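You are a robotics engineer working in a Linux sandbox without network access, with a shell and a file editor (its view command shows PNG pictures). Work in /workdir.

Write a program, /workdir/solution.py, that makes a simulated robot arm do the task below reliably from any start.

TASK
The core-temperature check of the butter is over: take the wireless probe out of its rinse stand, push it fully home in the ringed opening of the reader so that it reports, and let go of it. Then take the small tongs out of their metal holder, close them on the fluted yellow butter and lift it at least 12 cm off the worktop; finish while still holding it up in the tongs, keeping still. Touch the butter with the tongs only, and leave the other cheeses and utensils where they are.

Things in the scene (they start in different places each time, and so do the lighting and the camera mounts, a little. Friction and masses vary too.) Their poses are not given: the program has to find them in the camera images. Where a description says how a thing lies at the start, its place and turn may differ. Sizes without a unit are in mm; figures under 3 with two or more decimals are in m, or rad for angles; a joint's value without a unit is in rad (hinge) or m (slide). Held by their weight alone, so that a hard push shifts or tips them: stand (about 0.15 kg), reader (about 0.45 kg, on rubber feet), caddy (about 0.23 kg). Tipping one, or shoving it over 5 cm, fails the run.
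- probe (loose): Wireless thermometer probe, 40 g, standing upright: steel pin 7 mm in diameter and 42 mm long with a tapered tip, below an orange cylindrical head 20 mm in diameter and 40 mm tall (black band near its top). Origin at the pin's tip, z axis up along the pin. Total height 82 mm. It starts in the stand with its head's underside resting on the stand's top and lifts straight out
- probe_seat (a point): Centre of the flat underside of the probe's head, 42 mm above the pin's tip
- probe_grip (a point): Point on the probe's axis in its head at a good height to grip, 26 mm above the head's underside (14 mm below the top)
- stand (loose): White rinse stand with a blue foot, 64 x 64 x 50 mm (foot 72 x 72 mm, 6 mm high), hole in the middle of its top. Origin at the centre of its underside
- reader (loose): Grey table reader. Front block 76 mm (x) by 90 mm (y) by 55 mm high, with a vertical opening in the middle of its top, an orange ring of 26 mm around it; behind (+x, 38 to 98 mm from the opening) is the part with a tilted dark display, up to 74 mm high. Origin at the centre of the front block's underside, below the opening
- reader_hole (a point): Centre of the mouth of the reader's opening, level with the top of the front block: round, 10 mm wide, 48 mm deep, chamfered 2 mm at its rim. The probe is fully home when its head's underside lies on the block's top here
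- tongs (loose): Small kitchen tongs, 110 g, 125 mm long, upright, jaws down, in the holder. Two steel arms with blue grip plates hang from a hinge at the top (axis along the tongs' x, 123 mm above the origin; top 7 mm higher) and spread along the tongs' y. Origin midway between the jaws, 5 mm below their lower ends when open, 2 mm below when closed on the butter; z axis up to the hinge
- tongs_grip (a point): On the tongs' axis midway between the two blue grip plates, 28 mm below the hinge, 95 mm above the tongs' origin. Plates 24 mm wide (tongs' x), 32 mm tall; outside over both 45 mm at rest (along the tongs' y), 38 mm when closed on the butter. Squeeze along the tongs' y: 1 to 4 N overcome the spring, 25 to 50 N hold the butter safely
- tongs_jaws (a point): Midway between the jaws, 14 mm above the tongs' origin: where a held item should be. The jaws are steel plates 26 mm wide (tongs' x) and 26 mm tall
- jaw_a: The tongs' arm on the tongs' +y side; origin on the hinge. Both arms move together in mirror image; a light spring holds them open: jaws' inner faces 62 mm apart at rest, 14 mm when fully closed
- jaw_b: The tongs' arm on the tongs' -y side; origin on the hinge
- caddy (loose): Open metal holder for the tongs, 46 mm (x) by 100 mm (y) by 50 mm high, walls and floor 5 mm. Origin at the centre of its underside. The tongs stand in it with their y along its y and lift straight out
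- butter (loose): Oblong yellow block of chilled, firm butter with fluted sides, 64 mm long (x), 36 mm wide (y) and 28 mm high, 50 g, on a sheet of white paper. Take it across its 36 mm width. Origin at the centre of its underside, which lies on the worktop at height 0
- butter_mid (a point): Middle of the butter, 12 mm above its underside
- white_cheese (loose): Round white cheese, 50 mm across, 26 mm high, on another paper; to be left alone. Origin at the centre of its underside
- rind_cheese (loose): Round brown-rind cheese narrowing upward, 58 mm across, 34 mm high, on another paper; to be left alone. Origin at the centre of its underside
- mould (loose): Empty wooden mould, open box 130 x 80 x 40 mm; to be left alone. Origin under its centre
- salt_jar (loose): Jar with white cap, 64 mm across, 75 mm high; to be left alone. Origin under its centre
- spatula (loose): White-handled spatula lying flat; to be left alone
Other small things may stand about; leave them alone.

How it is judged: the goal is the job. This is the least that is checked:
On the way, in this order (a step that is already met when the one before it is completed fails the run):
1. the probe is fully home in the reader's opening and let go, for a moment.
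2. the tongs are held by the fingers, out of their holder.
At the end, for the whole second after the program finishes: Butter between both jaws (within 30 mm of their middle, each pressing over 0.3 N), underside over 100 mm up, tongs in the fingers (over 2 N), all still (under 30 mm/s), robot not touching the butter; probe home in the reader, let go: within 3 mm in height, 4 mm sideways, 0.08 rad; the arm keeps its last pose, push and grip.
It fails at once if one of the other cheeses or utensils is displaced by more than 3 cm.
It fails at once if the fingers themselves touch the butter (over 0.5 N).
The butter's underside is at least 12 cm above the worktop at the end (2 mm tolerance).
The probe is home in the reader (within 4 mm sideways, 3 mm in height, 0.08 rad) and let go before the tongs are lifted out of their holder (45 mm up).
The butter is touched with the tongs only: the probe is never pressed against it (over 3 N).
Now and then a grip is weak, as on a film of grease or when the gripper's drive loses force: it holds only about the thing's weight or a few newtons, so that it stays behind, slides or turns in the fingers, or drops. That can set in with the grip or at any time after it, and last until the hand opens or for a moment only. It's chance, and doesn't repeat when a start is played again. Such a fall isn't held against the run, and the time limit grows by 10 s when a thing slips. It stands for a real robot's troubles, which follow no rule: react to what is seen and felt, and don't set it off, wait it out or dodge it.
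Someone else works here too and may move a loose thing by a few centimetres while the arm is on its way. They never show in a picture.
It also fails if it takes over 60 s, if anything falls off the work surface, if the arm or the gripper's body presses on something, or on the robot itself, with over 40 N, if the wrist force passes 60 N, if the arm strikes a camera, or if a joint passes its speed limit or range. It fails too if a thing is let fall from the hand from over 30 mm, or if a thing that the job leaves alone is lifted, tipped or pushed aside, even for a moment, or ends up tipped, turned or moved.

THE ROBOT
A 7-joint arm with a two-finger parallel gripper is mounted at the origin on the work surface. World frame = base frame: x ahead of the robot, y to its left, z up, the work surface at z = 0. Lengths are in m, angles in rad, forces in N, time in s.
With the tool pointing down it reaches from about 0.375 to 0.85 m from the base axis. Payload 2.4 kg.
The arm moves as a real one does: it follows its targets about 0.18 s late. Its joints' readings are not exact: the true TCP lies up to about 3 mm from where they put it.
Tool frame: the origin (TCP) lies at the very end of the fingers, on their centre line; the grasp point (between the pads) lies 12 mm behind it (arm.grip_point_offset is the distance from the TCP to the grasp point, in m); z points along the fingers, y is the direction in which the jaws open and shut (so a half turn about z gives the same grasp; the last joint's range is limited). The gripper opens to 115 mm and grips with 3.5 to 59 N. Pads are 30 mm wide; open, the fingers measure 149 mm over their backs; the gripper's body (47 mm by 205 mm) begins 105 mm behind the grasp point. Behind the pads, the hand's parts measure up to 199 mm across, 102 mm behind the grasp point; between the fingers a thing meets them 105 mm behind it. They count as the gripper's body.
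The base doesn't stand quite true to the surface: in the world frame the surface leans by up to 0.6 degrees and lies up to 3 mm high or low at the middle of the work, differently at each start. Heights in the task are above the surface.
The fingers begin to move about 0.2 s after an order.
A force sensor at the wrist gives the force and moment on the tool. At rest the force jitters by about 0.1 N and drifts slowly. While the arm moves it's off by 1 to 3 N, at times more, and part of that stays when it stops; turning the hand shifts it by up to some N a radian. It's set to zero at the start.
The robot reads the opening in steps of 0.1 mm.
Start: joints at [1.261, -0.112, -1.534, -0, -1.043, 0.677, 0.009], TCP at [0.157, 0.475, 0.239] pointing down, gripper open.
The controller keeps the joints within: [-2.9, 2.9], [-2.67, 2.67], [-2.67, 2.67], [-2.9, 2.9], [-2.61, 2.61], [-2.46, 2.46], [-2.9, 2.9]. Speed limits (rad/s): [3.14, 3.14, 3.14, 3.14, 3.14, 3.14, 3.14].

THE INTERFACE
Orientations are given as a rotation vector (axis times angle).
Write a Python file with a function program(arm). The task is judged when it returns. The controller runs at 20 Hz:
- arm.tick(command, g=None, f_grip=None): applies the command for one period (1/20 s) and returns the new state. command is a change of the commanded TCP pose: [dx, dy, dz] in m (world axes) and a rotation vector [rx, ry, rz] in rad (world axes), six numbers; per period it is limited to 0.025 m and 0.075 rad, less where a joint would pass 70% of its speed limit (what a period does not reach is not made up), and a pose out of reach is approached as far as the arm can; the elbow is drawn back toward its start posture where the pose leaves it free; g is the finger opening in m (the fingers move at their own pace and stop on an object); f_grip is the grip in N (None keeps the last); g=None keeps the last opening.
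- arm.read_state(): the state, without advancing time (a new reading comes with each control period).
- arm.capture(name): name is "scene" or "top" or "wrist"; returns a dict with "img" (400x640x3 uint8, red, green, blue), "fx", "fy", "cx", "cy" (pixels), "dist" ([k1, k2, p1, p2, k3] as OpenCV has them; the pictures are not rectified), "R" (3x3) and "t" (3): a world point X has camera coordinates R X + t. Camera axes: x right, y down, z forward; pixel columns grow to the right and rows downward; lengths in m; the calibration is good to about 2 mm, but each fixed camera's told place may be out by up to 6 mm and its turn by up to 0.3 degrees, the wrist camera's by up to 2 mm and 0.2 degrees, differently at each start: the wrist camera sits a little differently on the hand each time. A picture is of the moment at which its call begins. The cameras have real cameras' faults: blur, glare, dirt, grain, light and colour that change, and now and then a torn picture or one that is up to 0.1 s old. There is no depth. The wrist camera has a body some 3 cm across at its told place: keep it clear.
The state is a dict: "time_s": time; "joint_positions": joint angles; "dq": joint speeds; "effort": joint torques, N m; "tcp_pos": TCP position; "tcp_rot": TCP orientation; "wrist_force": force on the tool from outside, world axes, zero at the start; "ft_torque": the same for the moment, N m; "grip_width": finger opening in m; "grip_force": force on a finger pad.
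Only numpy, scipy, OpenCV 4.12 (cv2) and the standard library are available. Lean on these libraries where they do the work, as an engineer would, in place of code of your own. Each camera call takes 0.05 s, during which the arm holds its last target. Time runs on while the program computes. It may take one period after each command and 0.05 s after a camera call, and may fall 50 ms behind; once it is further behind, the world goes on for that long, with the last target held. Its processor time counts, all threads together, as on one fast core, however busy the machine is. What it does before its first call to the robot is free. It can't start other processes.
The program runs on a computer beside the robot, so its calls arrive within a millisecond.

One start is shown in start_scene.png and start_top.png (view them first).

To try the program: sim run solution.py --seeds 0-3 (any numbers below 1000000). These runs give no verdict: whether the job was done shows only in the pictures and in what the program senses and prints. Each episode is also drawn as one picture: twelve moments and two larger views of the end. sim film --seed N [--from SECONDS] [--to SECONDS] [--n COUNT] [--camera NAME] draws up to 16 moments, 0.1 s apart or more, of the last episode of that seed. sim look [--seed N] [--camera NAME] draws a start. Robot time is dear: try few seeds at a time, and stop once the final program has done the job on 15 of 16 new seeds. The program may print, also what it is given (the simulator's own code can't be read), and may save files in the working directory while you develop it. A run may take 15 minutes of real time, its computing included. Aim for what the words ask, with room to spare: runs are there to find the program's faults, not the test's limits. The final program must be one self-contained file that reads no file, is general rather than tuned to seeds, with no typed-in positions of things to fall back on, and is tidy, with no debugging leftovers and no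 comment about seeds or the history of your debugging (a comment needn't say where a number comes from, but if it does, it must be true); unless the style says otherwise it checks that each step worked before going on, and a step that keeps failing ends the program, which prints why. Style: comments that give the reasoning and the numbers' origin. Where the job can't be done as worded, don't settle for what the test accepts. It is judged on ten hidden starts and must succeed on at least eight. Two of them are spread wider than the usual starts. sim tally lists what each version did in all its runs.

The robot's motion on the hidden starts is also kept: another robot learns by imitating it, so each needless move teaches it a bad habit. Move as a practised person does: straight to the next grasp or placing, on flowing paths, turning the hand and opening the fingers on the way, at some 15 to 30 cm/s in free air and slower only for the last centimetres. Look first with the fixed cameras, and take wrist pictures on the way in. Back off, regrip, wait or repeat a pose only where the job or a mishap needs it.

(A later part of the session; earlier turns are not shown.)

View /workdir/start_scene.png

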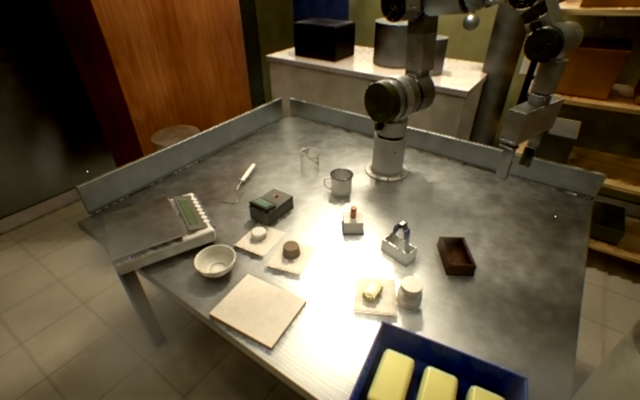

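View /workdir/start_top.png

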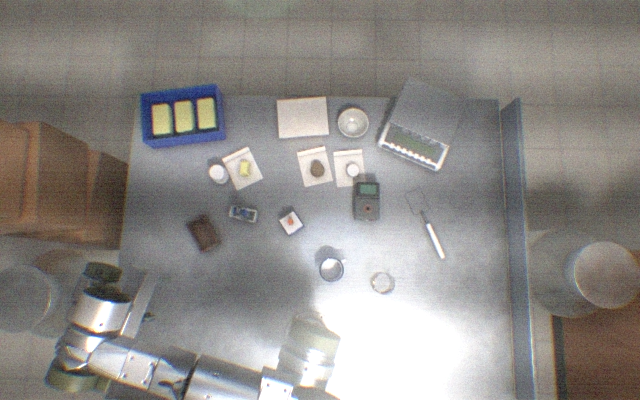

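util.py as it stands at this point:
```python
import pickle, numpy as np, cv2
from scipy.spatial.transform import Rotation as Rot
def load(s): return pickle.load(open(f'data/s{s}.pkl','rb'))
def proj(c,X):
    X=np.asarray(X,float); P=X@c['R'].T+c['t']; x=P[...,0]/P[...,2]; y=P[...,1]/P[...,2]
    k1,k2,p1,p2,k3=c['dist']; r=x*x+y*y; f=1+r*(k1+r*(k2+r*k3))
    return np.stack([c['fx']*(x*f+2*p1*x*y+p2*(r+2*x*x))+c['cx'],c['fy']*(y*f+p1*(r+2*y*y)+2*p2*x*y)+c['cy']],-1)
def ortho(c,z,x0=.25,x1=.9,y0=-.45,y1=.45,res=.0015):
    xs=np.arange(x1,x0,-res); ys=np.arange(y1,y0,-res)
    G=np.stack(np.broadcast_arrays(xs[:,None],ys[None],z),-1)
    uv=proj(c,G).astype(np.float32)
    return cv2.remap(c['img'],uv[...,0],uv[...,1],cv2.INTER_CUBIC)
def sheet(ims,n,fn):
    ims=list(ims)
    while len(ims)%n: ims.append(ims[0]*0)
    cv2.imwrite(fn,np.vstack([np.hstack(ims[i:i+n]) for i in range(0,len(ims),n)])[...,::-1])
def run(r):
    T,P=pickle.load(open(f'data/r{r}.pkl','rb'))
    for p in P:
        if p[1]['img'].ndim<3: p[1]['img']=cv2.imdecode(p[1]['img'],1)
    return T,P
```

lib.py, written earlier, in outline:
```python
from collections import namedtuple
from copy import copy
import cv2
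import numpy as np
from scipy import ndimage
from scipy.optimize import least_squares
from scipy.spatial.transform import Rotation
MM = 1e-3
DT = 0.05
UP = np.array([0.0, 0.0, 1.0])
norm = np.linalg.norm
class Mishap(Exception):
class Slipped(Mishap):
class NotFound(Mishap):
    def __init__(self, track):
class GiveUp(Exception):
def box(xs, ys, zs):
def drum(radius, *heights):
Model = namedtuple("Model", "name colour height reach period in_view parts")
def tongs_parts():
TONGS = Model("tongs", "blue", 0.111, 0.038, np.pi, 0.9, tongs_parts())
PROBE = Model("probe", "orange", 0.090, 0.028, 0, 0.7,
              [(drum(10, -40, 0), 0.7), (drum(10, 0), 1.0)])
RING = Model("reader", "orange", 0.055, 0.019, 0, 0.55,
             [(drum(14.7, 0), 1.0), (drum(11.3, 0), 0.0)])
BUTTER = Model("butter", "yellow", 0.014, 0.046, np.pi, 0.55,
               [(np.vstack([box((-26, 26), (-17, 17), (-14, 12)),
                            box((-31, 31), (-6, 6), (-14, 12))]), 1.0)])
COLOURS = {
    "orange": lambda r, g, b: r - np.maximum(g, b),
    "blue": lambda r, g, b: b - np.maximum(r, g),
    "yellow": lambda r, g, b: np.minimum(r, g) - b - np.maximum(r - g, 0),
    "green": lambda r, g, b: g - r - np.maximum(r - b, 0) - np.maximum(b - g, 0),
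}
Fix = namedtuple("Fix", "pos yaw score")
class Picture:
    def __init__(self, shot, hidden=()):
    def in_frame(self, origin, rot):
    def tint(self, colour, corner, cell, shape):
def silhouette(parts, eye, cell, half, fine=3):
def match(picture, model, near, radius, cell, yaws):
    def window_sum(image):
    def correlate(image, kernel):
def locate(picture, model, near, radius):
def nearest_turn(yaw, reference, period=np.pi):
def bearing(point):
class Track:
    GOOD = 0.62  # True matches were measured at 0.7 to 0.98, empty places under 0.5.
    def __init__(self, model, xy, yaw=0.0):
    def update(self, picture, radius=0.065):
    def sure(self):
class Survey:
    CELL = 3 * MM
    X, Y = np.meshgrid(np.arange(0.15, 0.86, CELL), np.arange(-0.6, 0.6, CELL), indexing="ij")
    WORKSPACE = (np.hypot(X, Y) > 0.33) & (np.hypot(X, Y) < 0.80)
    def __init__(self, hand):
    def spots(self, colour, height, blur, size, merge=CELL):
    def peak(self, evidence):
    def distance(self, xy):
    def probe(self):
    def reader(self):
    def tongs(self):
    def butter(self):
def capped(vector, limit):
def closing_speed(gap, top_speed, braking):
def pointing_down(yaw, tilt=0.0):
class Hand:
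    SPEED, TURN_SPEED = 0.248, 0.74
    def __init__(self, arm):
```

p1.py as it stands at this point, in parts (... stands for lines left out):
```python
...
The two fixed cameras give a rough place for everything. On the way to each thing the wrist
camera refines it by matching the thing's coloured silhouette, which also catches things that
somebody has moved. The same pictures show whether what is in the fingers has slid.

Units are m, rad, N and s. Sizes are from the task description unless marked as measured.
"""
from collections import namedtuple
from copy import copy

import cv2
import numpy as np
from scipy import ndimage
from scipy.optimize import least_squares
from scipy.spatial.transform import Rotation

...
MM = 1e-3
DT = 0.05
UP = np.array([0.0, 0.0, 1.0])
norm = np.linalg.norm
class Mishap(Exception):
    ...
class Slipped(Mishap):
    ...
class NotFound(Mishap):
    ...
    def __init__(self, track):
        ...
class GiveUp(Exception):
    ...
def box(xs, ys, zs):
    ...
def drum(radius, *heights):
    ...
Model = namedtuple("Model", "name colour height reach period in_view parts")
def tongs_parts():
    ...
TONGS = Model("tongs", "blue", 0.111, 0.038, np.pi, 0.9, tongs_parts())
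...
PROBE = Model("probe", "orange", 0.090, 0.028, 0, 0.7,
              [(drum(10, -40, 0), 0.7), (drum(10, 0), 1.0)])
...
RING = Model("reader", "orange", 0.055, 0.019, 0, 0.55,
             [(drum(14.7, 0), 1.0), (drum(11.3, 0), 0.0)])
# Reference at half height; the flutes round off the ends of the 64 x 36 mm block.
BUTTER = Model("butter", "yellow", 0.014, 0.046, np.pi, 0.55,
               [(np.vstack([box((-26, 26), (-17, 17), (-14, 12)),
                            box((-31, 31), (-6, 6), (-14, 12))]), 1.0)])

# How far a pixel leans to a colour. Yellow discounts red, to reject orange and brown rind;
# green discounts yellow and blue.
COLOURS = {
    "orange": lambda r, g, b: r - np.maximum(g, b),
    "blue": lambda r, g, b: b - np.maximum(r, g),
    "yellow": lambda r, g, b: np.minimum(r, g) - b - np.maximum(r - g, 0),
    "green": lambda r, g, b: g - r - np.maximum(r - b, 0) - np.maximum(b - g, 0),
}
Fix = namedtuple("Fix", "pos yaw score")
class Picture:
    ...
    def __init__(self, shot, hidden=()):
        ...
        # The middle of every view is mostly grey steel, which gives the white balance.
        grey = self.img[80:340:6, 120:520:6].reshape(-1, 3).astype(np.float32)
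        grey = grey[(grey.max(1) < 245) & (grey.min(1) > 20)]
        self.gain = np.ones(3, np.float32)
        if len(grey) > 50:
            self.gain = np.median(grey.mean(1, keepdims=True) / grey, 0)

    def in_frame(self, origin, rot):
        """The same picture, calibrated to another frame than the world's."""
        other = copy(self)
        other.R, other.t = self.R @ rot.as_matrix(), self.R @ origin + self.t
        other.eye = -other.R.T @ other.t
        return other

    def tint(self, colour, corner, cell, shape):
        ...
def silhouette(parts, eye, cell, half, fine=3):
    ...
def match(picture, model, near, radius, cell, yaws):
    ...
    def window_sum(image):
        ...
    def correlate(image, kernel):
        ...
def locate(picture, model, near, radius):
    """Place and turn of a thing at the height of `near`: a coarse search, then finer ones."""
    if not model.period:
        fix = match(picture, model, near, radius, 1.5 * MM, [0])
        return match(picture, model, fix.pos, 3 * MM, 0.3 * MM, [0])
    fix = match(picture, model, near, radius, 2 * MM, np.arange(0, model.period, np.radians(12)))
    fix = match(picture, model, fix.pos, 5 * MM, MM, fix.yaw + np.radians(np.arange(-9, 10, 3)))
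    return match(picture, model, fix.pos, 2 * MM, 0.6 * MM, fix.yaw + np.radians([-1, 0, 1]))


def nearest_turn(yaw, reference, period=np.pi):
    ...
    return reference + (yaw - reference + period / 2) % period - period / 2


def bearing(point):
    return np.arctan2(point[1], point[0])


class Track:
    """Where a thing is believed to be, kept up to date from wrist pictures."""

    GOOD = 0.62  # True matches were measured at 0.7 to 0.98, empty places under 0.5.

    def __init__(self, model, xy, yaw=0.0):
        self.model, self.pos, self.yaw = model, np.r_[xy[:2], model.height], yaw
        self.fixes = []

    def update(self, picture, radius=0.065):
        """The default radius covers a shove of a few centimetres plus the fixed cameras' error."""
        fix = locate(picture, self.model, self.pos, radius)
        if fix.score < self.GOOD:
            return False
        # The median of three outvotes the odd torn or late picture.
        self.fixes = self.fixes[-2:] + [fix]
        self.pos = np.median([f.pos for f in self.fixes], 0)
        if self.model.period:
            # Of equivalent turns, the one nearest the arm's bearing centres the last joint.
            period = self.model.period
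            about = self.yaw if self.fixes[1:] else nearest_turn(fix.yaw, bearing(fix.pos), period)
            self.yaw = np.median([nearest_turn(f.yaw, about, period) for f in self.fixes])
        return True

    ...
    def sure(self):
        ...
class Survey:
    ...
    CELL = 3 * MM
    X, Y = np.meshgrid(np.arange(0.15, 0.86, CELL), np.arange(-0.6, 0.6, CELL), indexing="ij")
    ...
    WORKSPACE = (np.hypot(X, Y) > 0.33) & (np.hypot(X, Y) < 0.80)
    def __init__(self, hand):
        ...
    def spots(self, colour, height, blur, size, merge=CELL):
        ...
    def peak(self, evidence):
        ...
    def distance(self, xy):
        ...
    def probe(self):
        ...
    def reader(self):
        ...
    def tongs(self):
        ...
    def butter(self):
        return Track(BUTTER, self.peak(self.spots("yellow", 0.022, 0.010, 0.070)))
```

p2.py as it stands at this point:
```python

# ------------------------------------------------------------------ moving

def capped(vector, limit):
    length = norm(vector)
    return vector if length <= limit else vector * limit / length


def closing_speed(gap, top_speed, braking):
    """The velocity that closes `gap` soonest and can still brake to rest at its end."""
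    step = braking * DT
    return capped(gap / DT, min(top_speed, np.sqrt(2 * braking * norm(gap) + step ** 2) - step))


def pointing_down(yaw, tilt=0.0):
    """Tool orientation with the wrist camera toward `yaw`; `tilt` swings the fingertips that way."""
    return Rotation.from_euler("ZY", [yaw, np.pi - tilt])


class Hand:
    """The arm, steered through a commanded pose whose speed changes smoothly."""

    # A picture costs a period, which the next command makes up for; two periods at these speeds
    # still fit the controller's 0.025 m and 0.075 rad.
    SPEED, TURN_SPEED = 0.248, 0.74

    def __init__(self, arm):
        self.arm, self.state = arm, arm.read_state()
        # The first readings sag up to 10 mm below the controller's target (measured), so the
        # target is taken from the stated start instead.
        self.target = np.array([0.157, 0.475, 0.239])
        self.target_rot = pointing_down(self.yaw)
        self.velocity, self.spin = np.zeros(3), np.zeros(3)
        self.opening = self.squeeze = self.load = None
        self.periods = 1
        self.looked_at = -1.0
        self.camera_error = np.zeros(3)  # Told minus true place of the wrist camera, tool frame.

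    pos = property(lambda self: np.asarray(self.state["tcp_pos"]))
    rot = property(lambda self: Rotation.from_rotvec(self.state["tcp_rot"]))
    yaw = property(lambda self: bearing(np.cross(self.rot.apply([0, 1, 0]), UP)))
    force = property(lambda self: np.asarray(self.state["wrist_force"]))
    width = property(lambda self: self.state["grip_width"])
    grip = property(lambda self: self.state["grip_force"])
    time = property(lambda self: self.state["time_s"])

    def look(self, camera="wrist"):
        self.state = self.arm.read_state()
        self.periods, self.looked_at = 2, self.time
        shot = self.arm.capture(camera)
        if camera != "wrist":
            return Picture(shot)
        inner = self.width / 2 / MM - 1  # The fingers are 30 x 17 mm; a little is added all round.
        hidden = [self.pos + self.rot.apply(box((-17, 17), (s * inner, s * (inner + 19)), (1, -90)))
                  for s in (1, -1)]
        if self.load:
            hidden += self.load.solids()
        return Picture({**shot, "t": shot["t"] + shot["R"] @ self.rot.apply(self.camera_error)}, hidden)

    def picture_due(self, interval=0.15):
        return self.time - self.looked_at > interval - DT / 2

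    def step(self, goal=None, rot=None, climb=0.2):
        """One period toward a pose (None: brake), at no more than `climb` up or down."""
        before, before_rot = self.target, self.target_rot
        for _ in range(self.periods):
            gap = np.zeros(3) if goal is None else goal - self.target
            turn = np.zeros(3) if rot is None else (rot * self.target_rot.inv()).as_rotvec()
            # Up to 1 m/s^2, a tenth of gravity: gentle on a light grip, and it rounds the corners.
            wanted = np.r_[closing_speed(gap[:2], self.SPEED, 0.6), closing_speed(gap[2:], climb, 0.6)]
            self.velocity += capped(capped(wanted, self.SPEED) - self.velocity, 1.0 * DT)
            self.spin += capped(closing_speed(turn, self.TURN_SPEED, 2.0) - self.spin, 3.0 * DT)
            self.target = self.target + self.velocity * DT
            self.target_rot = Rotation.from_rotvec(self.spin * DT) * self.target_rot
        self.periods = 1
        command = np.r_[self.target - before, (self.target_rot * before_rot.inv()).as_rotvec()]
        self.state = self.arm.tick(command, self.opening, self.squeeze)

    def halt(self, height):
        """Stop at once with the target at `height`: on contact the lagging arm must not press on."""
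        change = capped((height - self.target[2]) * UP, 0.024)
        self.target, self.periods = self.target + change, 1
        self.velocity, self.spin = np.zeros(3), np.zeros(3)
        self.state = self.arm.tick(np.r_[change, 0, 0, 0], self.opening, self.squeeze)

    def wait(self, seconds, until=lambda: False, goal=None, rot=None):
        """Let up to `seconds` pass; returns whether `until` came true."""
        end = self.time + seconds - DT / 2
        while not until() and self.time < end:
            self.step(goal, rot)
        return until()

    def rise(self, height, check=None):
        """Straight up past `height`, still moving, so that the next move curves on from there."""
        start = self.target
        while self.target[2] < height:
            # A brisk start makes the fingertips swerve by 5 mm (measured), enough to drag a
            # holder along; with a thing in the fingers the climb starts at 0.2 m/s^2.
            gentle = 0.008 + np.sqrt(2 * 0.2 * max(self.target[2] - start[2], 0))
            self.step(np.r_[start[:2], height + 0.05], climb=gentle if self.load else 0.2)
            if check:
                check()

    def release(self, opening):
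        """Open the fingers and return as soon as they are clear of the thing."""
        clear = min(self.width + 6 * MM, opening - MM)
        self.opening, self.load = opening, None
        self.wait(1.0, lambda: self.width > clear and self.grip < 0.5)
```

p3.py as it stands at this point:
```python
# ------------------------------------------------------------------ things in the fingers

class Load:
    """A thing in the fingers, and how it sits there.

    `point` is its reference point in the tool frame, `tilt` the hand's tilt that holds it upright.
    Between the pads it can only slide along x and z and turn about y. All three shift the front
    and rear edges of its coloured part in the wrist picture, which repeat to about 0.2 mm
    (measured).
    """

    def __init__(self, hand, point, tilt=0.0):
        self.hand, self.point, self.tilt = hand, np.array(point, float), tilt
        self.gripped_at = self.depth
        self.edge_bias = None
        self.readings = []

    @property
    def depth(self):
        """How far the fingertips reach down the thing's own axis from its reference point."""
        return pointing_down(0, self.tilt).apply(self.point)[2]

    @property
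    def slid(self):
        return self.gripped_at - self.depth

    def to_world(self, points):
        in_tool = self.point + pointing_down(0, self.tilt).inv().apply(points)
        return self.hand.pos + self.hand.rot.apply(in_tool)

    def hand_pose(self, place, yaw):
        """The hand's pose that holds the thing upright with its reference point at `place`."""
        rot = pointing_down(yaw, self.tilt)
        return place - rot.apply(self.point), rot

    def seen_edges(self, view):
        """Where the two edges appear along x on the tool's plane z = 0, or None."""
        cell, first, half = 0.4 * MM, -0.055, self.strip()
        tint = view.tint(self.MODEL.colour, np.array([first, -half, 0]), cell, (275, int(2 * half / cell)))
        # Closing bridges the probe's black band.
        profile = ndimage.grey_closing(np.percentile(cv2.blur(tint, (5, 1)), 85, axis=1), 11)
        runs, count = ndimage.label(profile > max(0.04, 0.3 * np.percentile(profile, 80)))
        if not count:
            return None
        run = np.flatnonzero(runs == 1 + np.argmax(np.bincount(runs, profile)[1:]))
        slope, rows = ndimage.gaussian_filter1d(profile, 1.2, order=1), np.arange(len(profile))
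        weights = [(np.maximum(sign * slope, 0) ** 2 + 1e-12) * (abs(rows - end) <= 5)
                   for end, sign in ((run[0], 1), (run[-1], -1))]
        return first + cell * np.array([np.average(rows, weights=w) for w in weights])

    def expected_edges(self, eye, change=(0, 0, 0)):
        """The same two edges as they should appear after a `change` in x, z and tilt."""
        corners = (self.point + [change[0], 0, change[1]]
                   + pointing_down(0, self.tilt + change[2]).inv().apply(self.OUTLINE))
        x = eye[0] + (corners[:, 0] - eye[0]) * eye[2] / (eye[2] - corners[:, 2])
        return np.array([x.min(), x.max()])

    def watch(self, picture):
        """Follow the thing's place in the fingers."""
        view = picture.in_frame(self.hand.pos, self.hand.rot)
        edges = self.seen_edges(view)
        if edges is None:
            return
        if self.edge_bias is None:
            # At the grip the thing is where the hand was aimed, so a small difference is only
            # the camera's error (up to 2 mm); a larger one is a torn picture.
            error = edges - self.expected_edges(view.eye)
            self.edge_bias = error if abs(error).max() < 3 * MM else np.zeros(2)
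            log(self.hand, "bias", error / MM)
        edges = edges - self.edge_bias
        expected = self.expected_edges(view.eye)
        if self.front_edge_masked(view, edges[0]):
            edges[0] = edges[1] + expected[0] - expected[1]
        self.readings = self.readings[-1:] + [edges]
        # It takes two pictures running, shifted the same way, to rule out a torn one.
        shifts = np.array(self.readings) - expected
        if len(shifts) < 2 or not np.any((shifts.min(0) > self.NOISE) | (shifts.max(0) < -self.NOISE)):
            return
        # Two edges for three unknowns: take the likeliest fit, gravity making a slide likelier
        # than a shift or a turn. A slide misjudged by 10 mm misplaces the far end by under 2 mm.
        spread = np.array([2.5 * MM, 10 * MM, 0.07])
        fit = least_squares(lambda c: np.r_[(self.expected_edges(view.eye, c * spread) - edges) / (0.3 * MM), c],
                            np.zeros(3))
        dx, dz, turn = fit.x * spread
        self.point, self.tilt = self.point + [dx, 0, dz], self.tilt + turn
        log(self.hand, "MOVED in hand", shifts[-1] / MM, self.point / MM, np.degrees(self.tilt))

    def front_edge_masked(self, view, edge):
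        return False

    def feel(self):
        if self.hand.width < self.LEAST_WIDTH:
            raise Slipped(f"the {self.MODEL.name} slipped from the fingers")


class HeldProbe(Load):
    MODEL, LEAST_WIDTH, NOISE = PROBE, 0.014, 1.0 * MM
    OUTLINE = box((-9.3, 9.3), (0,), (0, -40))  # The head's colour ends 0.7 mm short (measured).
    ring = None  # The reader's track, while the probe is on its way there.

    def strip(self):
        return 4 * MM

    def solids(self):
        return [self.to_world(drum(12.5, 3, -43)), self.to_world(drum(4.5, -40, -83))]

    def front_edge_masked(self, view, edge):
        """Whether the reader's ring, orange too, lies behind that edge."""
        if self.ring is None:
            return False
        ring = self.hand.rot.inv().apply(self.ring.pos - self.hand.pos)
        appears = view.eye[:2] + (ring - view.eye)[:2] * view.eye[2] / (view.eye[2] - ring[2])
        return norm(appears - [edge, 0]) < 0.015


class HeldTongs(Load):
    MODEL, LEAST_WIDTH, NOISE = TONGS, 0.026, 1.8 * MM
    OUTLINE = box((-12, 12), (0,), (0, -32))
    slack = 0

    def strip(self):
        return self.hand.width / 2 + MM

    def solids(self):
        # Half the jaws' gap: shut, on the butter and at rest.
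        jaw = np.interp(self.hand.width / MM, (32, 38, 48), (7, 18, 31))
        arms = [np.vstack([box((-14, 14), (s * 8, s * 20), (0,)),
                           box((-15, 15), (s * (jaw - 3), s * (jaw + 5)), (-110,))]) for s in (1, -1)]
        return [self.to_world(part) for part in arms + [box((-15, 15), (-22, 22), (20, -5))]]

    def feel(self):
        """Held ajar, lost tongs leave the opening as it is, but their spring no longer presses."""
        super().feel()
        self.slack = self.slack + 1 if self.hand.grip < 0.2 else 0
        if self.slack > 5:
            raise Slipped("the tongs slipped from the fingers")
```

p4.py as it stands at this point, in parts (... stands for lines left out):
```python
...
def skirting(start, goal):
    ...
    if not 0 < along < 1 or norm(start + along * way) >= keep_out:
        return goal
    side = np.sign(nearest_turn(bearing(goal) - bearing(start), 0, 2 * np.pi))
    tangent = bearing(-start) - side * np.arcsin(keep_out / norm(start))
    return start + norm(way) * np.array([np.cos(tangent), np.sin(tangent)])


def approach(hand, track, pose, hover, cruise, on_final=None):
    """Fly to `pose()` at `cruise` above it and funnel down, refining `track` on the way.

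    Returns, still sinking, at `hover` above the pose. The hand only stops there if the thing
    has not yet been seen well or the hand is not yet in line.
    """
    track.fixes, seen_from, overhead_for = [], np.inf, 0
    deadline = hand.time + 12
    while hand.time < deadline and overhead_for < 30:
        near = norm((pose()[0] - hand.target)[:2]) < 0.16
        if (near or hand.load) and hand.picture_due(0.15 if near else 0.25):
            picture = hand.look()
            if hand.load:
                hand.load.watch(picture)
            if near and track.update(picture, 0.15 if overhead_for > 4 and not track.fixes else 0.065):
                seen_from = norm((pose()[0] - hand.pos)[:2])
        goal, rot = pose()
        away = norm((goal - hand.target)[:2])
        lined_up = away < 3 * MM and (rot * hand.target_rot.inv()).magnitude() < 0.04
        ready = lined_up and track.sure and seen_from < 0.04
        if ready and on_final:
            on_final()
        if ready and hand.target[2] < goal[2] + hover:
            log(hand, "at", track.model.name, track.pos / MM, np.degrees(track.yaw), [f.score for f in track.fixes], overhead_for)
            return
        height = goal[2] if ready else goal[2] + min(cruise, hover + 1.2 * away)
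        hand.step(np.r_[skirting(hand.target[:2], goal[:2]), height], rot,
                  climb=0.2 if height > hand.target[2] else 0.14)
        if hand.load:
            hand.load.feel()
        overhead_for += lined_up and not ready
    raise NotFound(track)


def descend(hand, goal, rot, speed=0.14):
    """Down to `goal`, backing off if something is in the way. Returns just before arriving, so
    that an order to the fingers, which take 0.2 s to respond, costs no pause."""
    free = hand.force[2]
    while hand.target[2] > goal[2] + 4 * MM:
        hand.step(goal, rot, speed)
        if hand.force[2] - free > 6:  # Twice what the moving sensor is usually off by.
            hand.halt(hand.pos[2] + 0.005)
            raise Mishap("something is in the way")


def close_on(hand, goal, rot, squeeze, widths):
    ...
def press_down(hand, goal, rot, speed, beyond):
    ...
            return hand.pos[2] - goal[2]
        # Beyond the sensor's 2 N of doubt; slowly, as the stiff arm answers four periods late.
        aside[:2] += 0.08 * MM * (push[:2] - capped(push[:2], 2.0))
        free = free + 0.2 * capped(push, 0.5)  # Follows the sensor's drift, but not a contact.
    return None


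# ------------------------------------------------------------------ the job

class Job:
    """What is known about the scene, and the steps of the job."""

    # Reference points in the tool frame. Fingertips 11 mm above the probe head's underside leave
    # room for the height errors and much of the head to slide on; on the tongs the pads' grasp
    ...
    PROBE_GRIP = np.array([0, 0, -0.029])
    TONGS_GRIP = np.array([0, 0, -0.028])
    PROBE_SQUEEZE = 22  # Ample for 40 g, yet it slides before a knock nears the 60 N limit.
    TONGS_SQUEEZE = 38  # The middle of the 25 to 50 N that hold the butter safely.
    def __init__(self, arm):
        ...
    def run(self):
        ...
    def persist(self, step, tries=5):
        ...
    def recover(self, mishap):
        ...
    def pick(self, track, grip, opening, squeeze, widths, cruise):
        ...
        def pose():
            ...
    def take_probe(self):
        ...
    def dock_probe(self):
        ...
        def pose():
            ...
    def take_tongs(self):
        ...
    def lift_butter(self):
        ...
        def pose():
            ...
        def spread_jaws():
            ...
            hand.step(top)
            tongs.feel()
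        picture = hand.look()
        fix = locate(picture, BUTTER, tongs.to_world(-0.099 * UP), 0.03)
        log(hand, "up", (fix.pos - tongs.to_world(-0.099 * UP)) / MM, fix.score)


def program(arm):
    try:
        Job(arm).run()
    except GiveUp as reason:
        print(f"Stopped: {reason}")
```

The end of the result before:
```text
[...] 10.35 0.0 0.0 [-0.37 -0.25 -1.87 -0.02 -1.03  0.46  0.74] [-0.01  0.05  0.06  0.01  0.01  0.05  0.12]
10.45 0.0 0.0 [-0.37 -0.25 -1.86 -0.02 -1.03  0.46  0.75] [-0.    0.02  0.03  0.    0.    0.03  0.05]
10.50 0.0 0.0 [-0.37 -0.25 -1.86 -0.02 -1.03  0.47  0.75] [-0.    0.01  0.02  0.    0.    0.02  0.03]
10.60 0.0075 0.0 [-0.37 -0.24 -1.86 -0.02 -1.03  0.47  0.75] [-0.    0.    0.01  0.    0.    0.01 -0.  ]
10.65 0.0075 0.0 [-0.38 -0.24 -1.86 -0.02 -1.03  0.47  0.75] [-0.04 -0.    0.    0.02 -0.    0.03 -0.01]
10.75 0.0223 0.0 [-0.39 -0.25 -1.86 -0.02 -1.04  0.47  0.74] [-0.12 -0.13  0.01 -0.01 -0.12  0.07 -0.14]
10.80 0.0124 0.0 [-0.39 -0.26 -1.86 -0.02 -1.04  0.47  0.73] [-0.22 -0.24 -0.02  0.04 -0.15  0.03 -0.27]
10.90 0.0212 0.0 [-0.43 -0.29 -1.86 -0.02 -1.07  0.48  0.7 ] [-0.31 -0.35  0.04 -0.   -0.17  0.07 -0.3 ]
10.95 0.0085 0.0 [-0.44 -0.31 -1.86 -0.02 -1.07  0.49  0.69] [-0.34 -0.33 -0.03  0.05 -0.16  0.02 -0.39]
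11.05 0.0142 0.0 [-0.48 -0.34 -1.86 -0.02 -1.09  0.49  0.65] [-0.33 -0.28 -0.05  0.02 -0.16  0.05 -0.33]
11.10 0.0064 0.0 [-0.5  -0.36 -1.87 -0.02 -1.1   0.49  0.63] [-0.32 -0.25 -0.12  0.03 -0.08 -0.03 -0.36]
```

```bash
cd /workdir; python3 - <<'E'
def rep(a,b):
    global s
    assert a in s,a
    s=s.replace(a,b)
def between(a,b,new):
    global s
    i=s.index(a); j=s.index(b,i); s=s[:i]+new+s[j:]
s=open('p1.py').read()
rep('''# How far a pixel''','''# Fallen things, with x toward their top end. The probe's black band (6 to 9 mm from the top,
# measured) and the splay of the tongs' plates tell the ends apart.
LAID = Rotation.from_euler("y", np.pi / 2)
LYING_PROBE = Model("probe", "orange", 0.010, 0.050, 2 * np.pi, 0.9,
                    [(LAID.apply(drum(10, -40, 0)), 1.0), (LAID.apply(drum(10, -9, -6)), 0.2)])
LYING_TONGS = Model("tongs", "blue", 0.013, 0.052, 2 * np.pi, 0.9,
                    [(LAID.apply(plate), 1.0) for plate, _ in TONGS.parts[:2]])

# How far a pixel''')
between("    def in_frame","    def tint",'''    def in_frame(self, origin, axes):
        """The same picture, calibrated to another frame than the world's."""
        other = copy(self)
        other.R, other.t = self.R @ axes, self.R @ origin + self.t
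        other.eye = -other.R.T @ other.t
        return other

''')
between("    def in_frame","    def tint","")
rep("from copy import copy\n","")
rep('''    fix = match(picture, model, fix.pos, 5 * MM, MM, fix.yaw + np.radians(np.arange(-9, 10, 3)))
''','''    guesses = [(fix.pos, fix.yaw)]
    if model.period > np.pi:  # Too coarse to tell the ends, about 36 mm apart: try both.
        guesses.append((fix.pos - 0.036 * heading(fix.yaw), fix.yaw + np.pi))
    fix = max((match(picture, model, pos, 6 * MM, MM, yaw + np.radians(np.arange(-9, 10, 3)))
               for pos, yaw in guesses), key=lambda f: f.score)
''')
rep('''class Track:''','''def heading(yaw):
    return np.array([np.cos(yaw), np.sin(yaw), 0.0])


class Track:''')
rep('''        self.fixes = []
''','''        self.fixes = []
        self.unseen = 0  # Pictures in a row without it.
''')
between("        if fix.score < self.GOOD:","        self.pos = np.median",'''        self.unseen = self.unseen + 1 if fix.score < self.GOOD else 0
        if self.unseen:
            return False
        if fix.score > 0.75 and norm(fix.pos - self.pos) > 0.012:
            self.fixes = []  # Clearly seen elsewhere: it has been moved.
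        self.fixes = self.fixes[-2:] + [fix]  # The median of three outvotes the odd torn picture.
''')
rep("True matches were measured at 0.7 to 0.98, empty places under 0.5.","True matches mostly score 0.8 to 0.95 (measured).")
open('p1.py','w').write(s)

s=open('p2.py').read()
rep('''class Hand:''','''def yaw_of(rot):
    """The `yaw` of pointing_down() that gives this orientation."""
    return bearing(np.cross(rot.apply([0, 1, 0]), UP))


class Hand:''')
rep("bearing(np.cross(self.rot.apply([0, 1, 0]), UP)))","yaw_of(self.rot))")
between("        self.camera_error = np","    pos = property",'''        # The wrist camera's calibration in the tool frame, and its error in place, once known.
        shot = arm.capture("wrist")
        self.mount = {"R": shot["R"] @ self.rot.as_matrix(), "t": shot["R"] @ self.pos + shot["t"]}
        self.camera_error = np.zeros(3)

''')
between("    def look(","    def picture_due",'''    def look(self, camera="wrist"):
        """Take a picture. A wrist picture also serves to check on what is in the fingers."""
        self.periods, self.looked_at = 2, self.time
        shot = self.arm.capture(camera)
        if camera != "wrist":
            return Picture(shot)
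        # A late picture comes with its own, earlier pose, so the hand's is worked out from that.
        axes, origin = shot["R"].T @ self.mount["R"], shot["R"].T @ (self.mount["t"] - shot["t"])
        correction = self.mount["R"] @ self.camera_error
        picture = Picture({**shot, "t": shot["t"] + correction})
        if self.load:
            self.load.watch(Picture({**shot, "R": self.mount["R"], "t": self.mount["t"] + correction}),
                            lambda point: (point - origin) @ axes)
        inner = self.width / 2 / MM - 1  # The fingers are 30 x 17 mm; a little is added all round.
        solids = [box((-17, 17), (s * inner, s * (inner + 19)), (1, -90)) for s in (1, -1)]
        solids += self.load.solids() if self.load else []
        picture.hidden = [origin + solid @ axes.T for solid in solids]
        return picture

''')
between("    def step(","    def halt",'''    def turn_toward(self, rot):
        """Rotation vector toward `rot`, the way round that keeps the last joint in range."""
        now, then = (nearest_turn(yaw_of(r), bearing(self.target), 2 * np.pi)
                     for r in (self.target_rot, rot))
        postponed = then - now - np.clip(then - now, -2.0, 2.0)
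        return (Rotation.from_rotvec(-postponed * UP) * rot * self.target_rot.inv()).as_rotvec()

    def step(self, goal=None, rot=None, climb=0.2):
        """One period toward a pose (None: brake), at no more than `climb` up or down."""
        before, before_rot = self.target, self.target_rot
        spans = [DT]
        if self.periods > 1:
            # The controller silently cuts a step that takes a joint past 2.2 rad/s, so a
            # picture's period is made up only as far as the busiest joint's rate allows.
            base_rate = np.cross(before, self.velocity)[2] / (before[:2] @ before[:2])
            rate = abs(self.spin[2] - base_rate) + 2 * norm(self.spin[:2])
            spans.append(DT * np.clip(1.8 / max(rate, 0.1) - 1, 0, 1))
        for span in spans:
            gap = np.zeros(3) if goal is None else goal - self.target
            turn = np.zeros(3) if rot is None else self.turn_toward(rot)
            wanted = np.r_[closing_speed(gap[:2], self.SPEED, 0.6), closing_speed(gap[2:], climb, 0.6)]
            # Up to 1 m/s^2, a tenth of gravity: gentle on a light grip, and it rounds the corners.
            self.velocity += capped(capped(wanted, self.SPEED) - self.velocity, 1.0 * span)
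            self.spin += capped(closing_speed(turn, self.TURN_SPEED, 2.0) - self.spin, 3.0 * span)
            self.target = self.target + self.velocity * span
            self.target_rot = Rotation.from_rotvec(self.spin * span) * self.target_rot
        self.periods = 1
        command = np.r_[self.target - before, (self.target_rot * before_rot.inv()).as_rotvec()]
        self.state = self.arm.tick(command, self.opening, self.squeeze)

    def move(self, goal, rot, climb=0.2):
        """Move until the commanded pose has arrived."""
        while norm(goal - self.target) > MM or norm(self.turn_toward(rot)) > 0.01:
            self.step(goal, rot, climb)

    def rest(self):
        """Come to rest in free air and, if the controller did cut a step, take up its real target."""
        self.wait(1.0, lambda: not self.velocity.any() and not self.spin.any())
        self.wait(0.45)
        if norm(self.pos - self.target) > 2.5 * MM or norm(self.turn_toward(self.rot)) > 0.01:
            log(self, "RESYNC", (self.pos - self.target) / MM, self.turn_toward(self.rot))
            self.target, self.target_rot = self.pos, self.rot

''')
between("    def rise","    def release",'''    def rise(self, height):
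        """Straight up past `height`, still moving, so that the next move curves on from there."""
        start = self.target
        while self.target[2] < height:
            # A brisk start makes the fingertips swerve by 5 mm (measured), enough to drag a
            # holder along, so with a thing in the fingers the speed grows with the height gained.
            gentle = min(0.012 + 6 * max(self.target[2] - start[2], 0), 0.2)
            self.step(np.r_[start[:2], height + 0.05], climb=gentle if self.load else 0.2)
            if self.load:
                self.load.feel()

''')
open('p2.py','w').write(s)

s=open('p3.py').read()
between("    def to_world","    def hand_pose",'''    def in_tool(self, points):
        return self.point + pointing_down(0, self.tilt).inv().apply(points)

    def in_world(self, points):
        return self.hand.pos + self.hand.rot.apply(self.in_tool(points))

''')
rep("self.to_world(","self.in_tool(")
rep("85, axis=1)","92, axis=1)")
rep("max(0.04, 0.3 * np.percentile(profile, 80)))","low + max(0.02, 0.22 * (high - low)))")
rep("        runs, count =","        low, high = np.percentile(profile, (35, 85))\n        runs, count =")
between("    def watch(","        edges = self.seen",'''    def watch(self, view, to_tool):
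        """Follow the thing's place in the fingers from a picture calibrated to the tool frame."""
''')
rep("self.front_edge_masked(view, edges[0])","self.front_edge_masked(view, to_tool, edges[0])")
rep("front_edge_masked(self, view, edge)","front_edge_masked(self, view, to_tool, edge)")
rep("self.hand.rot.inv().apply(self.ring.pos - self.hand.pos)","to_tool(self.ring.pos)")
between("        # It takes two pictures","        # Two edges",'''        # Only as much of a shift counts as two pictures running both show: one may be torn.
        shift = np.median(self.readings + [expected], 0) - expected
        if len(self.readings) < 2 or abs(shift).max() < self.NOISE:
            return
        edges = expected + shift
''')
rep("shifts[-1]","shift")
open('p3.py','w').write(s)

s=open('p4.py').read()
between("def approach","def descend",'''def approach(hand, track, pose, hover, cruise, on_final=None):
    """Fly to `pose()` at `cruise` above it and funnel down, refining `track` on the way.

    Returns, still sinking, at `hover` above the pose. The hand only stops there if the thing
    has not yet been seen well or the hand is not yet in line.
    """
    track.fixes, track.unseen, seen_from = [], 0, np.inf
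    deadline = hand.time + 10
    while hand.time < deadline and track.unseen < 16:
        near = norm((pose()[0] - hand.target)[:2]) < 0.16  # From here on it is well in view.
        if (near or hand.load) and hand.picture_due(0.15 if near else 0.25):
            picture = hand.look()
            if near and track.update(picture, 0.15 if track.unseen > 7 else 0.065):
                seen_from = norm((pose()[0] - hand.pos)[:2])
        goal, rot = pose()
        away = norm((goal - hand.target)[:2])
        # Only a view from nearly overhead is trusted: the worktop's height is uncertain, which
        # throws slanting views off.
        known = track.sure and seen_from < 0.045
        ready = known and away < 3 * MM and norm(hand.turn_toward(rot)) < 0.04
        if ready and on_final:
            on_final()
        if ready and hand.target[2] < goal[2] + hover:
            log(hand, "at", track.model.name, track.pos / MM, np.degrees(track.yaw), [f.score for f in track.fixes], hand.velocity[2])
            return
        if track.unseen > 2 and away < 0.05 and not known:
            # It may have been pushed behind the fingers: draw back to see past them.
            goal, away = goal - 0.035 * heading(hand.yaw), 0.035
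        height = goal[2] if ready else goal[2] + min(cruise, hover + 1.2 * away)
        hand.step(np.r_[skirting(hand.target[:2], goal[:2]), height], rot,
                  climb=0.2 if height > hand.target[2] else 0.14)
        if hand.load:
            hand.load.feel()
    raise NotFound(track)


''')
between("# ------------------------------------------------------------------ the job","def program",'''def set_down(hand, goal, rot, beyond=0.012):
    """Lower the hand until it or its load stands on something near `goal`, and ease off."""
    press_down(hand, goal, rot, lambda left: np.interp(left, (0.004, 0.04), (0.02, 0.12)), beyond)
    hand.halt(hand.pos[2] + MM)


# ------------------------------------------------------------------ the job

class Job:
    """What is known about the scene, and the steps of the job."""

    # Reference points in the tool frame. Fingertips 11 mm above the probe head's underside leave
    # room for the height errors and much of the head to slide on; on the tongs the pads' grasp
    # point is at the middle of the plates.
    PROBE_GRIP = np.array([0, 0, -0.029])
    TONGS_GRIP = np.array([0, 0, -0.028])
    PROBE_SQUEEZE = 22  # Ample for 40 g, yet it slides before a knock nears the 60 N limit.
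    TONGS_SQUEEZE = 38  # The middle of the 25 to 50 N that hold the butter safely.
    # Finger openings that tell what is held. Measured: 19.4 mm on the probe, 32 mm on shut
    # tongs, 37.6 mm on tongs with the butter.
    ON_PROBE, ON_TONGS, ON_BUTTER = (0.017, 0.023), (0.029, 0.0405), (0.0345, 0.0405)
    # The plates' top over the butter's middle: the tongs' origin is then 2 mm above the worktop,
    # which leaves the jaws' ends 4 to 7 mm for its lean.
    OVER_BUTTER = 0.099 * UP
    LIFT = 0.16  # 12 cm are asked for; the rest covers a butter that sags in the jaws.

    def __init__(self, arm):
        self.hand = Hand(arm)
        self.survey = Survey(self.hand)
        self.probe, self.reader = self.survey.probe(), self.survey.reader()
        self.tongs, self.butter = self.survey.tongs(), self.survey.butter()
        self.stand = self.caddy = None  # Known once the probe and the tongs were taken from them.
        self.misses = 0

    def run(self):
        self.persist(self.dock_probe, self.find_probe)
        self.persist(self.lift_butter, self.find_tongs)

    def persist(self, step, find_tool, tries=6):
        """Do a step, and after a mishap put things in order and do it again."""
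        mishap = None
        for _ in range(tries):
            try:
                if mishap:
                    self.regroup(mishap, find_tool)
                return step()
            except Mishap as trouble:
                mishap = trouble
                print(f"{self.hand.time:.1f} s: {mishap}")
        raise GiveUp(f"{step.__name__} failed {tries} times, last because {mishap}")

    def pick(self, track, grip, opening, squeeze, widths, cruise):
        """Close the fingers on an upright thing."""
        hand = self.hand

        def pose():
            rot = pointing_down(track.yaw)
            return track.pos - rot.apply(grip), rot

        hand.opening = opening
        approach(hand, track, pose, 0.06, cruise)  # At 60 mm the fingertips clear the tongs' hinge.
        descend(hand, *pose())
        if not close_on(hand, *pose(), squeeze, widths):
            raise Mishap(f"no firm grip on the {track.model.name}")

    # -------------------------------------------------------------- the probe

    def take_probe(self):
        hand = self.hand
        if self.probe.model.period:
            hand.load = HeldProbe(hand, *self.stand_up(self.probe, self.PROBE_SQUEEZE, self.ON_PROBE, 0.012))
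            return
        # Gripped square to the reader, the fingers will open along it, clear of its display.
        self.probe.yaw = self.reader.yaw
        self.pick(self.probe, self.PROBE_GRIP, 0.046, self.PROBE_SQUEEZE, self.ON_PROBE, 0.135)
        self.stand = self.stand or Track(PROBE, self.probe.pos)
        hand.load = HeldProbe(hand, self.PROBE_GRIP)
        # The fingers have centred the probe, so if it seems off centre, the camera is.
        picture, top = hand.look(), hand.load.in_world(np.zeros(3))
        picture.hidden = ()
        fix = match(picture, PROBE, top, 4 * MM, 0.3 * MM, [0])
        error = hand.camera_error[1] + hand.rot.inv().apply(fix.pos - top)[1]
        if fix.score > 0.8 and abs(error) < 3 * MM:
            hand.camera_error[1] = error
        hand.rise(hand.target[2] + 0.052)  # The 42 mm pin is out.

    def dock_probe(self):
        hand, reader = self.hand, self.reader
        if not hand.load:
            self.take_probe()
        probe = hand.load
        probe.ring = reader
        # A steeply tilted hand keeps leaning sideways, where the arm has room.
        yaw = reader.yaw if abs(probe.tilt) < 0.5 else hand.yaw
        # If a fresh look has not cured a miss, try to either side in the one direction in which
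        # the pads do not fix the pin.
        nudge = (0, 0, 2.5, -2.5, 5, -5)[self.misses] * MM * heading(yaw)

        def pose():
            return probe.hand_pose(reader.pos + 0.040 * UP + nudge, yaw)

        def speed(left):
            """Slower as the tip reaches the mouth, 42 mm out; slowest onto the seat, since the
            arm is as stiff as 6 N/mm (measured)."""
            return np.interp(left, (0.002, 0.012, 0.045, 0.068), (0.02, 0.055, 0.055, 0.12))

        approach(hand, reader, pose, 0.068, 0.11)
        above = press_down(hand, *pose(), speed, beyond=0.025)
        log(hand, "contact", (above or 0) / MM)
        if above is None or above > 0.018:  # More than a slide in the fingers can explain.
            hand.halt(hand.pos[2] + 2 * MM)
            self.misses += 1
            raise Mishap("the probe did not go into the opening")
        # Push it home with some 10 N and ease off again, all within the fingers' delay.
        hand.halt(hand.pos[2] - 1.5 * MM)
        hand.opening = 0.07
        hand.step()
        hand.halt(hand.pos[2])
        hand.release(0.07)
        for height in (0.07, 0.085, 0.10):
            hand.rise(height)
            fix = locate(hand.look(), PROBE, reader.pos + 0.040 * UP, 0.02)
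            log(hand, "home", (fix.pos - reader.pos) / MM, fix.score)
            # In the camera's slanting view a head that stands proud also seems off centre.
            if fix.score > Track.GOOD and norm((fix.pos - reader.pos)[:2]) < 4 * MM:
                hand.rise(0.10)
                return
        raise Slipped("the probe is not seen home in the reader")

    # -------------------------------------------------------------- the tongs and the butter

    def take_tongs(self):
        hand = self.hand
        if self.tongs.model is LYING_TONGS:
            self.return_tongs()
        self.pick(self.tongs, self.TONGS_GRIP, 0.07, self.TONGS_SQUEEZE, self.ON_TONGS, 0.11)
        self.caddy = self.caddy or Track(TONGS, self.tongs.pos, self.tongs.yaw)
        hand.load = HeldTongs(hand, self.TONGS_GRIP)
        hand.look()
        if not self.butter_in_jaws():  # It is if they were left standing astride it.
            hand.rise(hand.target[2] + 0.06)  # Out of the 50 mm holder.

    def butter_in_jaws(self):
        return self.ON_BUTTER[0] < self.hand.width < self.ON_BUTTER[1]

    def spread_jaws(self):
        """Open the jaws to some 52 mm: 43 mm at the fingers if these touch 40 mm from the hinge.

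        Only the spring, about 1.5 N (measured), holds the tongs then, so they travel firmly shut
        and are spread for the last centimetres only.
        """
        self.hand.opening = 0.038 + 0.005 * min(self.hand.load.depth + 0.012, 0.044) / 0.040

    def pinch_butter(self):
        hand, tongs, butter = self.hand, self.hand.load, self.butter

        def pose():
            return tongs.hand_pose(butter.pos + self.OVER_BUTTER, butter.yaw)

        approach(hand, butter, pose, 0.045, 0.115, self.spread_jaws)
        hand.wait(0.6, lambda: hand.width > hand.opening - 1.5 * MM,
                  pose()[0] + 0.025 * UP, pose()[1])  # No lower than the butter's top until open.
        tongs.feel()
        descend(hand, *pose(), speed=0.1)
        if not close_on(hand, *pose(), self.TONGS_SQUEEZE, self.ON_BUTTER):
            tongs.feel()
            if hand.grip < 0.5 * self.TONGS_SQUEEZE:
                self.leave_tongs("the grip on the tongs is weak")
            self.spread_jaws()
            hand.wait(0.3)
            raise Mishap("the jaws did not close across the butter")

    def leave_tongs(self, reason):
        """Stand the tongs on the worktop astride the butter, to be gripped afresh."""
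        hand, tongs = self.hand, self.hand.load
        self.tongs = Track(TONGS, tongs.in_world(-self.OVER_BUTTER), hand.yaw)
        set_down(hand, *tongs.hand_pose(self.tongs.pos, hand.yaw), beyond=0.005)
        hand.release(0.07)
        raise Mishap(reason)

    def lift_butter(self):
        hand = self.hand
        if not hand.load:
            self.take_tongs()
        if not (self.butter_in_jaws() and hand.grip > 0.5 * self.TONGS_SQUEEZE):
            self.pinch_butter()
        tongs, start = hand.load, hand.target
        slid_before, seen, looks = tongs.slid, 0, 0
        while seen < 2:
            slid = tongs.slid - slid_before
            top = start + (self.LIFT + max(slid, 0)) * UP
            hand.step(top)
            tongs.feel()
            if hand.width < self.ON_BUTTER[0]:
                raise Mishap("the butter slipped from the jaws")
            if slid > 8 * MM:
                self.leave_tongs("the tongs are sliding in the fingers")
            if not hand.picture_due():
                continue
            picture = hand.look()
            if norm(top - hand.target) < MM:  # The arm settles during these last looks.
                expected = tongs.in_world(-self.OVER_BUTTER)
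                fix = locate(picture, BUTTER, expected, 0.03)
                log(hand, "up", (fix.pos - expected) / MM, fix.score)
                firm = self.butter_in_jaws() and hand.grip > 0.5 * self.TONGS_SQUEEZE
                seen += firm and fix.score > Track.GOOD and norm(fix.pos - expected) < 0.02
                looks += 1
                if looks - seen > 4:
                    self.leave_tongs("the butter is not held well")

    # -------------------------------------------------------------- after a mishap

    def regroup(self, mishap, find_tool):
        """Get clear, and find out anew where things are if that is in doubt."""
        hand = self.hand
        if isinstance(mishap, Slipped):
            hand.load = None
            hand.wait(0.3)
            if hand.grip > 0.5 and hand.width > 4 * MM:
                # Still caught by its very top: put it down rather than let it fall.
                press_down(hand, hand.target * [1, 1, 0] + 0.05 * UP, hand.target_rot, lambda _: 0.05, 0)
                hand.halt(hand.pos[2] + MM)
        if not hand.load:
            hand.release(0.07)
        hand.rise(0.15)  # Braking carries on to about 0.17 m, which gives a good view.
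        hand.rest()
        if isinstance(mishap, Slipped):
            find_tool()
        elif isinstance(mishap, NotFound):
            name = mishap.track.model.name
            if {"probe": self.stand, "tongs": self.caddy}.get(name):
                find_tool()
            else:  # The fixed cameras were misled: go to their next best place.
                self.survey.searched.append(mishap.track.pos)
                setattr(self, name, getattr(self.survey, name)())

    def find(self, upright, lying):
        """Look around for a lost tool: first at the (track, radius) places where it may still
        stand, then anywhere near for one of the `lying` models."""
        hand = self.hand
        spot, ahead = hand.target, heading(hand.yaw)
        hand.release(0.11)  # Wide open, the fingers hide least.
        for offset in (0, -0.08, 0.06):
            if offset:
                hand.move(np.r_[(spot + offset * ahead)[:2], 0.24], pointing_down(hand.yaw))
                hand.wait(0.2)
            picture = hand.look()
            fixes = [(locate(picture, t.model, t.pos, radius), t.model, 0.05) for t, radius in upright]
            if max(fix.score for fix, _, _ in fixes) < 0.8:
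                fixes += [(locate(picture, m, np.r_[spot[:2], m.height], 0.17), m, 0) for m in lying]
            for f, m, _ in fixes: log(hand, "find", m.period, f.pos / MM, np.degrees(f.yaw), f.score)
            # Seen aslant, an upright thing also resembles a lying one, hence the small bonus.
            fix, model, _ = max(fixes, key=lambda entry: entry[0].score + entry[2])
            if fix.score > 0.7:
                return Track(model, fix.pos, nearest_turn(fix.yaw, bearing(fix.pos), model.period or np.pi))
        raise GiveUp(f"the {lying[0].name} fell and cannot be found in a way that can be gripped")

    def find_probe(self):
        in_reader = Track(PROBE._replace(height=0.095), self.reader.pos)
        on_a_block = LYING_PROBE._replace(height=0.063)  # On the stand or the reader.
        self.probe = self.find([(self.stand, 0.012), (in_reader, 0.006)], [LYING_PROBE, on_a_block])

    def find_tongs(self):
        below = Track(TONGS, self.hand.pos)
        self.tongs = self.find([(self.caddy, 0.035), (below, 0.08)], [LYING_TONGS])

    def stand_up(self, track, squeeze, widths, hold):
        """Take up a lying tool and turn it upright; returns its point and tilt in the hand.

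        The hand cannot lie flat on the worktop, so the quarter turn is split: grip with the hand
        tilted 45 degrees one way, then tilt it 45 degrees the other way. The tool is first laid
        on the rinse stand, where the tilted hand is clear of everything else. The pads' lower
        corners take it `hold` below its reference point.
        """
        hand, wide = self.hand, widths[1] + 0.018
        half = LYING_TONGS.height if track.model is LYING_TONGS else LYING_PROBE.height

        def pose():
            # The last joint stops 0.24 rad short of a half turn; the pads square up the rest.
            middle = bearing(track.pos)
            yaw = np.clip(nearest_turn(track.yaw, middle, 2 * np.pi), middle - 2.8, middle + 2.8)
            return track.pos - 0.018 * heading(track.yaw) - half * UP, pointing_down(yaw)

        def grip(goal, rot):
            hand.move(goal, rot)
            if not close_on(hand, goal, rot, squeeze, widths):
                raise Slipped(f"no firm grip on the fallen {track.model.name}")

        def check():
            if hand.width < widths[0]:
                raise Slipped(f"the {track.model.name} slipped from the fingers")

        hand.opening = wide
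        approach(hand, track, pose, 0.14, 0.18)
        set_down(hand, *pose())  # The fingertips find the surface by touch.
        grip(np.r_[pose()[0][:2], hand.target[2] + 2 * MM], pose()[1])

        # Top end to the robot's right, where nothing tall stands. The tongs' weight lies
        # farther from the grip than the probe's, and must be over the stand.
        yaw = bearing(self.stand.pos) - np.pi / 2
        out, rot = heading(yaw), pointing_down(yaw)
        place = np.r_[self.stand.pos[:2], 0.053] + (0.020 if track.model is LYING_TONGS else 0.008) * out
        hand.rise(0.14)
        hand.move(place + 0.11 * UP, rot)
        check()
        set_down(hand, place, rot)
        surface = hand.target[2] - 4 * MM
        top = np.r_[hand.target[:2], surface + half] + 0.018 * out
        hand.release(wide - 0.012 if track.model is not LYING_TONGS else wide)  # The probe could roll.

        corner = 0.015 * np.sin(np.pi / 4)  # How far a tilted pad's corner is below and behind the TCP.
        goal = np.r_[(top - (hold + corner) * out)[:2], surface + corner + 2.5 * MM]
        rot = pointing_down(yaw, -np.pi / 4)
        hand.move(goal + 4 * MM * UP, rot)
        hand.rest()
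        grip(goal, rot)
        point = hand.rot.inv().apply(top - hand.pos) * [1, 0, 1]
        hand.rise(0.12)
        hand.move(np.r_[goal[:2], 0.22], pointing_down(yaw, np.pi / 4))
        hand.rest()
        check()
        return point, np.pi / 4

    def return_tongs(self):
        """Stand fallen tongs in their holder again, from where they can be gripped properly."""
        hand = self.hand
        tongs = HeldTongs(hand, *self.stand_up(self.tongs, self.TONGS_SQUEEZE, self.ON_TONGS, 0.004))
        hand.load = tongs
        goal, rot = tongs.hand_pose(self.caddy.pos, self.caddy.yaw)
        hand.move(goal + 0.11 * UP, rot)
        hand.rest()
        above = press_down(hand, goal, rot, lambda left: np.interp(left, (0.005, 0.07), (0.02, 0.08)), 0.012)
        hand.halt(hand.pos[2] + MM)
        if above is None or above > 0.02:
            raise GiveUp("the fallen tongs do not go back into their holder")
        hand.release(0.07)
        hand.rise(0.16)
        self.tongs = Track(TONGS, self.caddy.pos, self.caddy.yaw)


''')
rep('''        Job(arm).run()
''','''        Job(arm).run()
        print("Done: the probe is home and the butter is held up in the tongs.")
''')
open('p4.py','w').write(s)
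s=open('p1.py').read()
rep('''        return Track(BUTTER, self.peak(self.spots("yellow", 0.022, 0.010, 0.070)))''','''        """It is large enough for the top view to give its turn too, so the hand can turn early."""
        place = self.peak(self.spots("yellow", 0.022, 0.010, 0.070))
        fix = match(self.pictures[0], BUTTER, np.r_[place, BUTTER.height], 0.009, self.CELL,
                    np.arange(0, np.pi, np.radians(10)))
        return Track(BUTTER, place, nearest_turn(fix.yaw, bearing(place)))''')
open('p1.py','w').write(s)
E
cat > t3.py <<'E'
import glob,lib
from util import *
from lib import *
lib.log=lambda h,*a: print('   ',h.t,*[np.round(x,1) if not isinstance(x,str) else x for x in a]) if a[0]!='bias' else None
class H: pass
for f in sorted(glob.glob('data/r*.pkl')):
  T,P=run(f[6:10]); W=[p for p in P if p[0]=='wrist']; print(f)
  M=[(c['R']@Rot.from_rotvec(s['tcp_rot']).as_matrix(),c['R']@s['tcp_pos']+c['t']) for n,c,s in W]; R,t=np.median([m[0] for m in M],0),np.median([m[1] for m in M],0)
  for cls,g,ok in ((HeldProbe,Job.PROBE_GRIP,lambda s:abs(s['grip_width']-.0194)<.001),(HeldTongs,Job.TONGS_GRIP,lambda s:.03<s['grip_width']<.046 and s['grip_force']>.5)):
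    h=H(); L=cls(h,g); E=[]
    for n,c,s in W:
      if ok(s):
        h.width=s['grip_width']; v=Picture({**c,'R':R,'t':t}); e=L.seen_edges(v); E.append((e-L.expected_edges(v.eye))/MM if e is not None else [99,99])
    E=np.array(E)
    if len(E): print('  ',cls.__name__[4],E[0].round(1),' '.join('.' if abs(e).max()<L.NOISE/MM else '%.1f/%.1f'%tuple(e) for e in E-E[0]))
E
cat p1.py p2.py p3.py p4.py > lib.py; python3 t3.py
```

```text
data/r0105.pkl
   P [ 0.2 -0. ] . . . . . . . . . . -14.7/0.3 -20.8/0.3
   T [1.  0.6] . . . . . . . . . . . 0.3/2.0 0.3/2.3 0.3/2.1 . . -0.0/2.0 . . . . .
data/r0861.pkl
   P [0.6 0.1] . . . . . -15.0/0.3 -20.0/0.3 -2.9/0.2
   T [0.9 0.9] . . . . . . . . . . . . . . 0.1/18.5 0.2/7.0 -0.0/15.2 . . .
data/r2747.pkl
   P [0.6 1.1] . . . . . . . . . .
   T [0.7 0.8] . . . . . . . -5.1/0.4 -13.4/1.2 . . . . . . . . . . . .
data/r2753.pkl
   P [-0.4 -1.2] . . . . . . . . . . .
   T [ 0.7 -1.2] . . . . . . . . . . . . . . . . . .
data/r4450.pkl
   P [-0.2  0.3] . . . . . -9.3/0.3 -21.4/0.3 -4.0/0.2 -2.8/0.3
   T [1.9 2.8] . . . . . . . . . . . . . . . . . . . . . . .
data/r4514.pkl
   P [-0.1 -0.2] . . . 0.2/-2.0 -0.1/-1.9 0.1/-1.9 0.1/-1.9 0.2/-1.9 0.1/-2.0 -0.1/-2.0 -0.3/-2.0
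   T [0.5 0.8] . . . . . 0.1/15.7 0.3/10.1 . . . . . . . . . . . . .
data/r4802.pkl
   P [0.2 0.2] . . . . . . . . . . -26.5/0.1 -6.6/0.0
   T [ 0.2 -0.5] . . . . . . . . . . . . . . . .
data/r5221.pkl
   P [0.6 0.4] . . . . . . . . . . -4.9/-0.4 . . . . . . . . . . . . . . . . . . . . . . . . . . . . . . . . -5.2/-0.3 . . 1.7/0.2 1.6/-0.4 . 2.6/-0.0 1.0/-0.7 .
data/r7342.pkl
   P [0.4 0.1] . -4.7/-4.1 -4.4/-4.1 -4.4/-4.1 -4.5/-4.0 -4.7/-4.0 -4.6/-3.9 -4.5/-3.9 -20.4/-4.0 -9.8/-4.0 -5.3/-4.1
   T [1.2 0.4] . . . . . . . . . . . . . . . . . . . . .
data/r8867.pkl
   P [-0.1 -0.4] . . . . . . . . . . -3.7/0.2 -8.8/0.2 .
   T [0.5 1.3] . . . . . . . . . . . . . . . . . . . .
data/r9082.pkl
   P [0.3 0. ] . . . . . . . . . -8.0/-0.4 -20.4/-0.3
   T [0.2 0.3] . . . . . . . . . . . . . . . . . . . . . .
data/r9371.pkl
   P [0.4 1. ] . . . . . . . . .
   T [-0.   0.9] . . . . . . . . . . . . . . . . . . .
```

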